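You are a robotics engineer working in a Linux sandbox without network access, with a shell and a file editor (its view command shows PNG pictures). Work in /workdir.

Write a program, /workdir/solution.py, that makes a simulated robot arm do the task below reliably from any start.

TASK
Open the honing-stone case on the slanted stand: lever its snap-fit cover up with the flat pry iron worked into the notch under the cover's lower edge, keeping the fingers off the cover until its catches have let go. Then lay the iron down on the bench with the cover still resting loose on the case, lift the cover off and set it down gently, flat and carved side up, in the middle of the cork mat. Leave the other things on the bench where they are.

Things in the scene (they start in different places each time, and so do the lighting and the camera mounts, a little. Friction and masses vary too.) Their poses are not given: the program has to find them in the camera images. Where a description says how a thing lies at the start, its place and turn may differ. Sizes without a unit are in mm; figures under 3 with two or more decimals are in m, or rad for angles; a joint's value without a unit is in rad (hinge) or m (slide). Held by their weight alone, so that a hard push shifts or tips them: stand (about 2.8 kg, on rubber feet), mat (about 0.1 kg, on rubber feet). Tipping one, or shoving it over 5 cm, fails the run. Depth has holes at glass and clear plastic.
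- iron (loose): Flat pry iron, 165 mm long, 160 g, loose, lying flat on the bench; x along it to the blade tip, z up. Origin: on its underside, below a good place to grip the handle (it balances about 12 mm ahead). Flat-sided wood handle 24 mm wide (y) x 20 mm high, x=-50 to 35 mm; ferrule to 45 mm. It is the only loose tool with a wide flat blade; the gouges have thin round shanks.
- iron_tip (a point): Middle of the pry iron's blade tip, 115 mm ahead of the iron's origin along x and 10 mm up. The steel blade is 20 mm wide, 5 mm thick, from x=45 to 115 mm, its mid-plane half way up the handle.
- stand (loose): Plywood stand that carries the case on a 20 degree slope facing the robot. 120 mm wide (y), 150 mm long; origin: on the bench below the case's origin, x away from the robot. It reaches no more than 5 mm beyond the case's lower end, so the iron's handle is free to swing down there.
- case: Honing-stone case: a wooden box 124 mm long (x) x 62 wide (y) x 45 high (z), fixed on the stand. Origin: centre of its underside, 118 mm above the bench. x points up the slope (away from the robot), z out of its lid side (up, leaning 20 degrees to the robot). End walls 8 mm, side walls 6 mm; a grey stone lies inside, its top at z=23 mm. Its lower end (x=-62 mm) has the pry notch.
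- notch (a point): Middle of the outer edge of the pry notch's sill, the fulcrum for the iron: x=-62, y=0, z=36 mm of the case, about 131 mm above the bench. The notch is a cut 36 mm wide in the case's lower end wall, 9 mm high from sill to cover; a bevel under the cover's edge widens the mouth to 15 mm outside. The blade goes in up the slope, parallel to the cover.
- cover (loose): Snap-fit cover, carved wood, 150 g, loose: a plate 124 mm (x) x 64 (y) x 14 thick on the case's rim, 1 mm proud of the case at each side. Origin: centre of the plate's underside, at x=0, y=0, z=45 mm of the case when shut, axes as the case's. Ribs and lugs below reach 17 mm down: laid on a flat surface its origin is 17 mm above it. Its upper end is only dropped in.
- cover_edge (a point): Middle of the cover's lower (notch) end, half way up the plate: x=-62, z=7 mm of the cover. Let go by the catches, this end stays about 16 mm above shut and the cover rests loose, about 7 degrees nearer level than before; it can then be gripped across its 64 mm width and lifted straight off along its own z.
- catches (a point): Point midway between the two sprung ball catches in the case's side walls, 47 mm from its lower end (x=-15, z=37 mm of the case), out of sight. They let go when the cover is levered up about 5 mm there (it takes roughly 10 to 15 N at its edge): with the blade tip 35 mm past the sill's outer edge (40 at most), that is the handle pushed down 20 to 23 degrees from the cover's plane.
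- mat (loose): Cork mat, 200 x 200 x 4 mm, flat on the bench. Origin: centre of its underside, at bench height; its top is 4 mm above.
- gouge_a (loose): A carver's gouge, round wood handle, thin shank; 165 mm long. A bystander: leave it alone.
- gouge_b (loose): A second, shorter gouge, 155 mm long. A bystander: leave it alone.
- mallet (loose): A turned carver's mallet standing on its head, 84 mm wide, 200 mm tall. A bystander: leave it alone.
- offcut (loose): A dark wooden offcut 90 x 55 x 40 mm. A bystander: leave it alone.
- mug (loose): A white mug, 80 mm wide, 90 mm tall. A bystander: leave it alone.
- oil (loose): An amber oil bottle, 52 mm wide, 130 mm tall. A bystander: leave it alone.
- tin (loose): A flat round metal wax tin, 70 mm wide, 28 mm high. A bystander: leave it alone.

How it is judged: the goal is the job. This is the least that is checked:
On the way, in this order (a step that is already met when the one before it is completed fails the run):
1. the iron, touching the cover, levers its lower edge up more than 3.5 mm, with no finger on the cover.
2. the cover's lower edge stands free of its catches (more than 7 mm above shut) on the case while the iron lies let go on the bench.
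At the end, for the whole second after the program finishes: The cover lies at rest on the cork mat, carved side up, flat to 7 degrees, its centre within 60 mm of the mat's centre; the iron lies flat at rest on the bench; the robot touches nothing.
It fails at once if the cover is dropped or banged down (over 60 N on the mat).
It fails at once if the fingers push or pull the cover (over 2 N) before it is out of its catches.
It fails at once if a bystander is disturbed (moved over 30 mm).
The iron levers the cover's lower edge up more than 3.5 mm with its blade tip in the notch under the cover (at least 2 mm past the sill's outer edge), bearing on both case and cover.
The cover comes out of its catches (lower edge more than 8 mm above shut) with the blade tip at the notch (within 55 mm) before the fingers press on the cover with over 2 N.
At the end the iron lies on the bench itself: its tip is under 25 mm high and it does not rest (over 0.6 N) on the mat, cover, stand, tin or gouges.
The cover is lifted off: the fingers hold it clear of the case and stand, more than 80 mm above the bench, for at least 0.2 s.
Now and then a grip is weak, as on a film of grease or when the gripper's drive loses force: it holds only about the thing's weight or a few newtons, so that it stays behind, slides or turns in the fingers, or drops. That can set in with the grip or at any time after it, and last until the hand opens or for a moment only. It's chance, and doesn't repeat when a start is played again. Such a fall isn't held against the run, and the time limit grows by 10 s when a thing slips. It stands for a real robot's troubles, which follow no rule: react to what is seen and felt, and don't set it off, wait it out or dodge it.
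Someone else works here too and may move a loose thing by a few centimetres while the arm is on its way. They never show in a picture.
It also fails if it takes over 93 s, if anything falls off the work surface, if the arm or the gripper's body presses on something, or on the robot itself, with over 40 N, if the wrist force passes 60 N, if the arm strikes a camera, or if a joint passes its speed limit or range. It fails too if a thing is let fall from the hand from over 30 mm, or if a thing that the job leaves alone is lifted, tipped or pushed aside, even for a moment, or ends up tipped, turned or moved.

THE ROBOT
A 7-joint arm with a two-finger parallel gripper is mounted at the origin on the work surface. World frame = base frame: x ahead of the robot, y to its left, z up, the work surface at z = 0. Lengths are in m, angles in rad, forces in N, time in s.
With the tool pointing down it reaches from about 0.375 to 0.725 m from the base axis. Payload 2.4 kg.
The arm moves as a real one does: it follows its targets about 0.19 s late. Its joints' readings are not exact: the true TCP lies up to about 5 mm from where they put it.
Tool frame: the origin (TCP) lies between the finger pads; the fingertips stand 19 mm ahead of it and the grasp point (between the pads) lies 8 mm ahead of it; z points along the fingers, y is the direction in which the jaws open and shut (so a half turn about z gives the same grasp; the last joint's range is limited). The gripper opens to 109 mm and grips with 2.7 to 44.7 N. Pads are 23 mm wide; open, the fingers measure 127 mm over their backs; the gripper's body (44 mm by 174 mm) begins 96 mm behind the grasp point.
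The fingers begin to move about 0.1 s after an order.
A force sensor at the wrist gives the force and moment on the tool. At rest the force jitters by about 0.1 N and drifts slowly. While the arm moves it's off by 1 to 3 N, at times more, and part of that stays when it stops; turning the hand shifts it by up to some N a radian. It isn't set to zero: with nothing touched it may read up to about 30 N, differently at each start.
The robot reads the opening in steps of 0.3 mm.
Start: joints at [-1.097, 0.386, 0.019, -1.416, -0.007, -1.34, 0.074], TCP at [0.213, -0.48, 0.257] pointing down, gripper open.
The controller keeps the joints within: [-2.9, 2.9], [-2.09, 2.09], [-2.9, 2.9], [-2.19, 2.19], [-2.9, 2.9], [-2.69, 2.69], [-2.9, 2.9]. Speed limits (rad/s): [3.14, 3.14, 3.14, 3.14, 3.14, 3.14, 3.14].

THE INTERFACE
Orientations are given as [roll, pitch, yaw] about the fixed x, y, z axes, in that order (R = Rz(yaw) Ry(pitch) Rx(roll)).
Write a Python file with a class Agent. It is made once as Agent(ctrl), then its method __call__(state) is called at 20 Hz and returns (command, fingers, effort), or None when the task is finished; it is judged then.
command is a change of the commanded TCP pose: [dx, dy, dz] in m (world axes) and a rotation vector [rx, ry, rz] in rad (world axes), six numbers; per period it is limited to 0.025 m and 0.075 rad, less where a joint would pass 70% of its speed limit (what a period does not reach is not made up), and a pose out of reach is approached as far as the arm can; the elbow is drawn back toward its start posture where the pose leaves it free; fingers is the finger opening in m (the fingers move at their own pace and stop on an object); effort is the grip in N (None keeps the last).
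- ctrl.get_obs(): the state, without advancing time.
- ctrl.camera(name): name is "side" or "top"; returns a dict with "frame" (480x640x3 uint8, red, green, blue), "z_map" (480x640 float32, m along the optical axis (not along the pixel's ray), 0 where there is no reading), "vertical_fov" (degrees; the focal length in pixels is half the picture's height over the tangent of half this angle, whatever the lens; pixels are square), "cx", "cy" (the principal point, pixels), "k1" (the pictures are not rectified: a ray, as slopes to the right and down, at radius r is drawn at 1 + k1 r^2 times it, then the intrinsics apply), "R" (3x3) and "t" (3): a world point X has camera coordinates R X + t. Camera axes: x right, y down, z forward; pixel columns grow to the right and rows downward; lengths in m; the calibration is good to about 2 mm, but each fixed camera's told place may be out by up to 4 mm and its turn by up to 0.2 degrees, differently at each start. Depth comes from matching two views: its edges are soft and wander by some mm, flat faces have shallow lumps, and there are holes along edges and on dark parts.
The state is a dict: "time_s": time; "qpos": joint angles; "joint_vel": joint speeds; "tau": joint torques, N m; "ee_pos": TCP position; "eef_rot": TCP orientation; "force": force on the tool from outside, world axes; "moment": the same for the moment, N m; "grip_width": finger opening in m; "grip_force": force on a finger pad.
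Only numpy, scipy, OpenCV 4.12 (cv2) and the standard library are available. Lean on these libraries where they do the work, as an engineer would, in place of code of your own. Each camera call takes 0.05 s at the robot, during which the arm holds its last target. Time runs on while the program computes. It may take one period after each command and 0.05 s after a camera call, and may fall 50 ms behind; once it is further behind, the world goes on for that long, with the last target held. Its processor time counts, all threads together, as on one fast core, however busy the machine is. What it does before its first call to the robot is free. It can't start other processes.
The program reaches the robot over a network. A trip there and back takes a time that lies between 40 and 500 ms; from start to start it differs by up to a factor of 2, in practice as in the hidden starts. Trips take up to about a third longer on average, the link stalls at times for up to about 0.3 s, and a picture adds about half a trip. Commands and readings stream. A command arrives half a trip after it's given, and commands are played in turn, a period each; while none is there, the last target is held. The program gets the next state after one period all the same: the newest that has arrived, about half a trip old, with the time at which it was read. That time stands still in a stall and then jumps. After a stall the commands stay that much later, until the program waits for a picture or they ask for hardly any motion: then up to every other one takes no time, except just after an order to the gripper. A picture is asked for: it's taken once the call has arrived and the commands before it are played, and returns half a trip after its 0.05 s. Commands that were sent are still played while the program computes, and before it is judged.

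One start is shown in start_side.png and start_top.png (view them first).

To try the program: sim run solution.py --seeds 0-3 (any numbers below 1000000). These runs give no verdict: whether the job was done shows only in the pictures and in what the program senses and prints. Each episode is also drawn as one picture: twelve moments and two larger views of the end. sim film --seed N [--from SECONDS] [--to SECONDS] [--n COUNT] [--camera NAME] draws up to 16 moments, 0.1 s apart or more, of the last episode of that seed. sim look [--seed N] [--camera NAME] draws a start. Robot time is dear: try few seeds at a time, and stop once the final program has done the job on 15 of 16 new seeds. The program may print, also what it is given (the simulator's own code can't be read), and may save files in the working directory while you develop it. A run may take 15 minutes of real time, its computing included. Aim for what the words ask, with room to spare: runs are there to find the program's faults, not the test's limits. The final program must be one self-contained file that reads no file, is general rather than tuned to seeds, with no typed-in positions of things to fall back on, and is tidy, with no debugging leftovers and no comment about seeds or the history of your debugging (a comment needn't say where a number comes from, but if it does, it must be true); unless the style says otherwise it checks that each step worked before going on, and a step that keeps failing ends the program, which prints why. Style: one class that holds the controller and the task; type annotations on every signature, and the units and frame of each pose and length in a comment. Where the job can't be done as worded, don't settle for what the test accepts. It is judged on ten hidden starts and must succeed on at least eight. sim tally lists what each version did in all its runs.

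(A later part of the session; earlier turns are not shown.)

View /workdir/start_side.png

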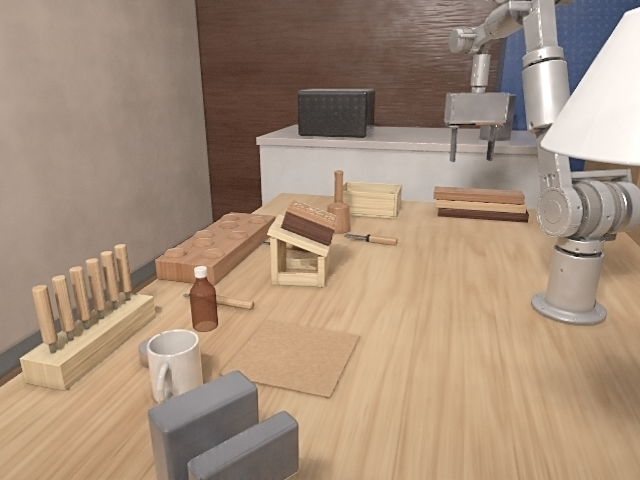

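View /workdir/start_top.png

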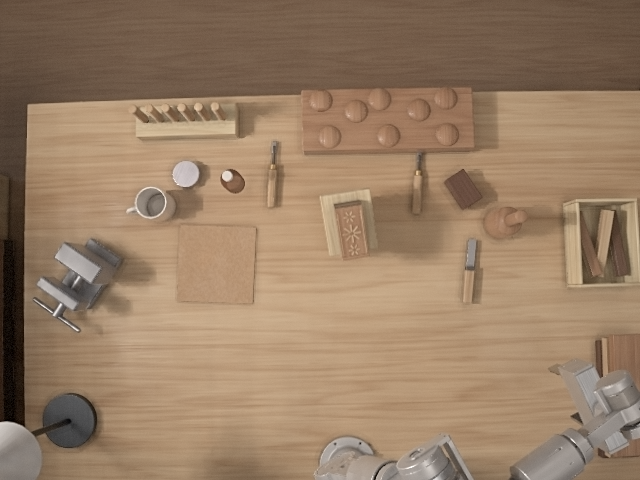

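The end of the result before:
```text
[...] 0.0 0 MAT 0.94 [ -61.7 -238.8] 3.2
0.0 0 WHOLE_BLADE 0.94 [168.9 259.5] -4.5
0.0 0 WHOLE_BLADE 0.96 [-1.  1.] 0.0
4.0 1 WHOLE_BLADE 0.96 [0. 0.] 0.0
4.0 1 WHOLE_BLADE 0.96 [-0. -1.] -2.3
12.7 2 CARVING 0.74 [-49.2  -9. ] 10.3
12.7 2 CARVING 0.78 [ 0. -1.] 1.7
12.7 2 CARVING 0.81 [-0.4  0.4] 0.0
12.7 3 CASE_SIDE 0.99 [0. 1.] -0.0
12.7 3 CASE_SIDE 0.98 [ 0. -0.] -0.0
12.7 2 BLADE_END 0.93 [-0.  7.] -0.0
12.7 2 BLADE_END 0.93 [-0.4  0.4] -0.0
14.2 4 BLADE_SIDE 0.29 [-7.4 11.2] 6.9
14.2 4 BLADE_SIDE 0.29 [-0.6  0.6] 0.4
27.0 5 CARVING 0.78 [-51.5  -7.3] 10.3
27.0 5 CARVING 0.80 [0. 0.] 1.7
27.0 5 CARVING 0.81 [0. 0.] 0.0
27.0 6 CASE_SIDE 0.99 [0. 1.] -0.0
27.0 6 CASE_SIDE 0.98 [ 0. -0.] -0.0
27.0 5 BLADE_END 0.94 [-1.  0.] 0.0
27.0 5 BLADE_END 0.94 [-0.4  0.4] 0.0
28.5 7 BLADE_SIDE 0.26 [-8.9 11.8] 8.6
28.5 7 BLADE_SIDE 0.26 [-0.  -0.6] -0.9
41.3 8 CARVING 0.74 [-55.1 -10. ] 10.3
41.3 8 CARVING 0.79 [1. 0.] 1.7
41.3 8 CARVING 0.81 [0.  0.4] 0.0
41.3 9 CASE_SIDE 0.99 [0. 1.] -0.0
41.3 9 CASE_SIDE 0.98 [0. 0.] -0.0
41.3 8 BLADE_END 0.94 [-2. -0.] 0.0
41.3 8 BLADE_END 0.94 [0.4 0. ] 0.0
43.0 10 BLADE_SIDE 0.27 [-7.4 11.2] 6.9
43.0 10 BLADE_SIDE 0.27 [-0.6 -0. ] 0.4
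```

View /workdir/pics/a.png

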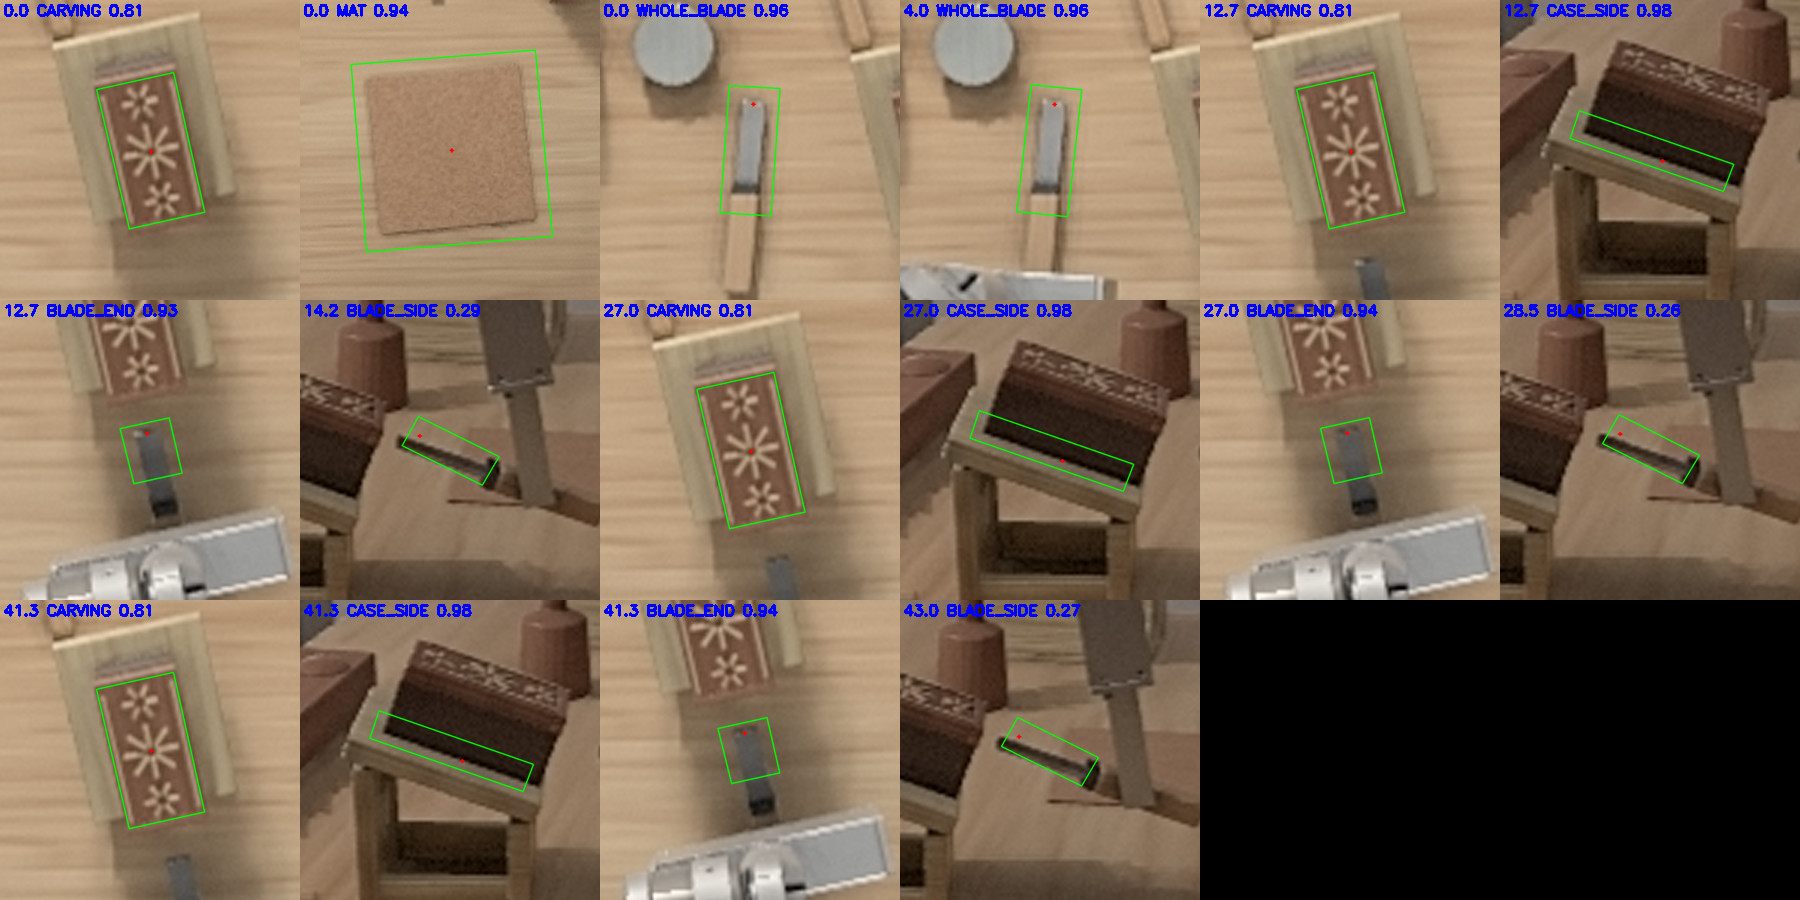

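```bash
cd /workdir; python3 an.py - r 6.4 9.9; python3 an.py - r 18 20.3
```

```text
6.42 ['_pick_iron', '_move', '_tick'] [519.5 271.3  30.2] [520.  272.1  38.7] [ 1.2  1.5 -0. ] [-0.14, -0.3, -0.08] w64.0 g0.0
6.52 ['_move', '_settle', '_tick'] [519.5 271.3  30.2] [519.6 271.9  34.5] [ 0.5  0.3 -0.4] [-0.14, -0.3, -0.08] w64.0 g0.0
6.62 ['_move', '_settle', '_tick'] [519.5 271.3  30.2] [519.3 271.7  31.4] [ 0.9  1.  -0.4] [-0.14, -0.31, -0.09] w64.0 g0.0
6.72 ['_move', '_settle', '_tick'] [519.5 271.3  30.2] [519.2 271.7  30.5] [ 0.3  0.5 -0.2] [-0.14, -0.3, -0.08] w64.0 g0.0
6.82 ['_move', '_settle', '_tick'] [519.5 271.3  30.2] [519.  271.7  30.1] [ 0.7  0.9 -0.5] [-0.13, -0.3, -0.08] w64.0 g0.0
6.92 ['_move', '_settle', '_tick'] [519.5 271.3  30.2] [518.7 271.6  29.8] [ 0.6  1.1 -0.3] [-0.15, -0.3, -0.08] w64.0 g0.0
7.03 ['_pick_iron', '_probe', '_tick'] [518.6 271.5  28.7] [518.4 271.5  29.6] [ 0.7  0.9 -0.1] [-0.14, -0.31, -0.09] w64.0 g0.0
7.12 ['_pick_iron', '_probe', '_tick'] [518.6 271.5  27.7] [518.2 271.4  29.5] [0.6 0.8 0.1] [-0.16, -0.3, -0.09] w64.0 g0.0
7.22 ['_pick_iron', '_probe', '_tick'] [518.6 271.5  26.7] [518.5 271.4  29.3] [ 0.7  1.  -0.2] [-0.14, -0.29, -0.1] w64.0 g0.0
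7.33 ['_pick_iron', '_probe', '_tick'] [518.6 271.5  25.7] [518.7 271.6  28.6] [ 0.4  0.4 -0.1] [-0.14, -0.3, -0.09] w64.0 g0.0
7.42 ['_pick_iron', '_probe', '_tick'] [518.6 271.5  24.7] [518.8 271.6  27.8] [ 0.2  0.4 -0.3] [-0.15, -0.3, -0.09] w64.0 g0.0
7.53 ['_pick_iron', '_probe', '_tick'] [518.6 271.5  23.7] [519.  271.6  26.8] [-0.   0.7 -0.4] [-0.14, -0.3, -0.08] w64.0 g0.0
7.62 ['_pick_iron', '_probe', '_tick'] [518.6 271.5  22.7] [519.  271.6  25.8] [ 0.4  0.9 -0.5] [-0.14, -0.29, -0.09] w64.0 g0.0
7.72 ['_pick_iron', '_probe', '_tick'] [518.6 271.5  21.7] [519.  271.7  25. ] [1.3 0.7 1.7] [-0.14, -0.19, -0.08] w64.0 g1.0
7.83 ['_pick_iron', '_move', '_tick'] [519.  271.6  24.9] [519.  271.6  24.8] [0.9 0.7 5.3] [-0.16, 0.18, -0.04] w64.0 g2.5
7.92 ['_pick_iron', '_move', '_tick'] [519.2 271.6  25.3] [519.  271.7  24.7] [1.2 0.4 6.6] [-0.13, 0.25, -0.06] w64.0 g3.4
8.03 ['_pick_iron', '_move', '_tick'] [519.4 271.4  25.9] [519.1 271.7  24.8] [0.2 0.4 4.2] [-0.2, 0.21, -0.02] w64.0 g2.1
8.12 ['_pick_iron', '_move', '_tick'] [519.5 271.3  26.2] [519.1 271.7  24.9] [0.3 0.1 3.4] [-0.22, 0.19, -0.01] w64.0 g1.7
8.22 ['_pick_iron', '_grip', '_wait'] [519.5 271.3  26.3] [519.1 271.7  24.9] [-0.6  0.   2.8] [-0.22, 0.2, -0.0] w64.0 g1.3
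8.32 ['_pick_iron', '_grip', '_wait'] [519.5 271.3  26.3] [519.2 271.7  25. ] [-0.9 -0.2  2. ] [-0.26, 0.18, 0.02] w64.0 g1.0
8.43 ['_pick_iron', '_grip', '_wait'] [519.5 271.3  26.3] [519.4 271.9  25. ] [0.1 0.3 1.4] [-0.18, -0.05, -0.05] w62.2 g0.8
8.53 ['_pick_iron', '_grip', '_wait'] [519.5 271.3  26.3] [519.9 271.9  25.1] [0.4 0.6 0.1] [-0.18, -0.24, -0.06] w50.5 g0.2
8.62 ['_pick_iron', '_grip', '_wait'] [519.5 271.3  26.3] [520.1 271.5  25.1] [0.6 0.6 0.1] [-0.22, -0.27, -0.05] w36.0 g0.3
8.72 ['_pick_iron', '_grip', '_wait'] [519.5 271.3  26.3] [520.5 270.8  25.1] [ 0.5  0.9 -1.1] [-0.16, -0.34, -0.08] w23.7 g44.0
8.82 ['_pick_iron', '_grip', '_wait'] [519.5 271.3  26.3] [520.4 271.1  25.1] [ 0.4  0.6 -1.7] [-0.17, -0.45, -0.09] w23.7 g44.0
8.93 ['_pick_iron', '_grip', '_wait'] [519.5 271.3  26.3] [520.1 271.4  25.3] [-0.   0.8 -2. ] [-0.16, -0.45, -0.09] w23.7 g44.0
9.03 ['_pick_iron', '_move', '_tick'] [519.5 271.3  26.4] [519.9 271.5  25.4] [ 0.4  0.7 -2.2] [-0.15, -0.46, -0.1] w23.7 g44.0
9.12 ['_pick_iron', '_move', '_tick'] [519.5 271.3  28.8] [519.9 271.5  25.6] [ 0.1  0.8 -2. ] [-0.15, -0.44, -0.08] w23.7 g44.0
9.22 ['_pick_iron', '_move', '_tick'] [519.5 271.3  36.1] [519.9 271.6  26. ] [ 0.8  0.8 -1.9] [-0.17, -0.46, -0.08] w23.7 g44.0
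9.32 ['_pick_iron', '_move', '_tick'] [519.5 271.3  47.2] [519.9 271.6  27.1] [ 0.2  1.  -2.1] [-0.16, -0.47, -0.09] w23.7 g44.0
9.43 ['_pick_iron', '_move', '_tick'] [519.5 271.3  58.7] [519.8 271.5  30.8] [ 0.3  0.9 -2.9] [-0.16, -0.47, -0.09] w23.7 g44.0
9.53 ['_pick_iron', '_move', '_tick'] [519.5 271.3  67.2] [520.  271.5  38.4] [-0.2  0.9 -2.8] [-0.15, -0.46, -0.08] w23.7 g44.0
9.62 ['_pick_iron', '_move', '_tick'] [519.5 271.3  70.7] [520.2 271.5  48.6] [ 0.4  0.  -1.4] [-0.17, -0.46, -0.09] w23.7 g44.0
9.72 ['_pick_iron', '_move', '_tick'] [519.5 271.3  71.3] [520.5 271.3  58.7] [ 0.9  0.1 -2.1] [-0.16, -0.44, -0.09] w23.7 g44.0
9.82 ['_travel', '_move', '_tick'] [519.5 271.3  73.1] [520.5 271.3  65.5] [ 1.1  0.6 -1.2] [-0.16, -0.43, -0.09] w23.7 g44.0
18.02 ['_lay_iron_down', '_lower_onto', '_tick'] [355.9  41.8  31.6] [355.9  41.8  32.2] [ 0.5  1.2 -1.9] [-0.05, -0.44, -0.09] w23.7 g44.0
18.12 ['_lay_iron_down', '_lower_onto', '_tick'] [355.9  41.8  30.4] [355.9  41.9  32.1] [ 0.5  1.  -1.7] [-0.05, -0.46, -0.09] w23.7 g44.0
18.23 ['_lay_iron_down', '_lower_onto', '_tick'] [355.9  41.8  29.2] [356.   41.9  32.1] [ 0.3  0.9 -1.6] [-0.07, -0.44, -0.1] w23.7 g44.0
18.32 ['_lay_iron_down', '_lower_onto', '_tick'] [355.9  41.8  28. ] [356.   41.9  31.7] [ 0.6  1.  -1.9] [-0.06, -0.46, -0.1] w23.7 g44.0
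18.42 ['_lay_iron_down', '_lower_onto', '_tick'] [355.9  41.8  26.8] [355.9  41.9  30.8] [ 0.2  0.8 -1.7] [-0.08, -0.45, -0.1] w23.7 g44.0
18.52 ['_lay_iron_down', '_lower_onto', '_tick'] [355.9  41.8  25.6] [355.9  41.9  29.6] [ 0.1  1.1 -1.5] [-0.06, -0.45, -0.11] w23.7 g44.0
18.62 ['_lay_iron_down', '_lower_onto', '_tick'] [355.9  41.8  24.4] [355.9  41.8  28.4] [ 0.3  0.6 -2.2] [-0.06, -0.45, -0.09] w23.7 g44.0
18.73 ['_lay_iron_down', '_lower_onto', '_tick'] [355.9  41.8  23.2] [355.9  41.9  27.3] [ 0.6  0.4 -2. ] [-0.07, -0.47, -0.1] w23.7 g44.0
18.82 ['_lay_iron_down', '_lower_onto', '_tick'] [355.9  41.8  22. ] [355.9  41.9  26. ] [ 0.8  0.7 -1.8] [-0.07, -0.46, -0.11] w23.7 g44.0
18.93 ['_lay_iron_down', '_lower_onto', '_tick'] [355.9  41.8  20.8] [355.9  41.9  24.8] [ 0.7  0.7 -1.7] [-0.06, -0.44, -0.1] w23.7 g44.0
19.02 ['_lower_onto', '_back_off', '_tick'] [355.8  41.8  24.1] [355.8  41.8  24.1] [2.  1.3 5. ] [-0.03, -0.14, -0.14] w23.7 g44.1
19.12 ['_pry_cover', '_lay_iron_down', '_release'] [355.8  41.8  24.1] [355.8  41.9  24.1] [ 3.9  1.1 12. ] [-0.05, 0.26, -0.17] w23.7 g44.1
19.23 ['_pry_cover', '_lay_iron_down', '_release'] [355.8  41.8  24.1] [355.4  41.8  24.1] [ 4.8  1.4 14.5] [-0.03, 0.33, -0.18] w23.7 g44.1
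19.32 ['_pry_cover', '_lay_iron_down', '_release'] [355.8  41.8  24.1] [355.5  41.5  23.7] [ 1.5 -0.3  6.8] [-0.27, 0.27, -0.02] w25.5 g3.9
19.42 ['_pry_cover', '_lay_iron_down', '_release'] [355.8  41.8  24.1] [355.8  39.1  23.9] [ 1.  -2.2  4.4] [-0.61, 0.11, 0.19] w36.2 g2.3
19.52 ['_pry_cover', '_lay_iron_down', '_release'] [355.8  41.8  24.1] [356.   36.1  24.1] [ 1.  -4.2  3. ] [-0.83, -0.04, 0.32] w50.5 g1.6
19.62 ['_lay_iron_down', '_move', '_tick'] [355.8  41.8  26.3] [355.7  38.2  23.9] [ 0.7 -2.7  3.9] [-0.65, 0.05, 0.25] w62.2 g2.2
19.73 ['_lay_iron_down', '_move', '_tick'] [355.8  41.8  38. ] [355.6  38.9  23.9] [ 0.8 -3.   4.6] [-0.78, 0.09, 0.3] w63.8 g2.6
19.82 ['_lay_iron_down', '_move', '_tick'] [355.8  41.8  59.7] [355.6  39.2  23.9] [ 1.1 -3.9  4.1] [-0.87, 0.05, 0.35] w64.0 g2.3
19.93 ['_lay_iron_down', '_move', '_tick'] [355.8  41.8  77.6] [355.1  44.7  24.8] [ 1.9 -0.1 -2.1] [-0.11, -0.44, -0.07] w64.0 g0.0
20.02 ['_lay_iron_down', '_move', '_tick'] [355.8  41.8  83.7] [353.5  46.6  34. ] [-0.   0.1 -1.7] [-0.16, -0.33, -0.04] w64.0 g0.0
20.12 ['_lay_iron_down', '_move', '_tick'] [355.8  41.8  84.1] [354.4  45.2  50.4] [-0.6  2.3  0.1] [-0.01, -0.28, -0.1] w64.0 g0.0
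20.23 ['_travel', '_move', '_tick'] [355.9  41.8  82. ] [354.9  44.6  66.8] [0.7 2.4 0.7] [-0.07, -0.27, -0.11] w64.0 g0.0
```

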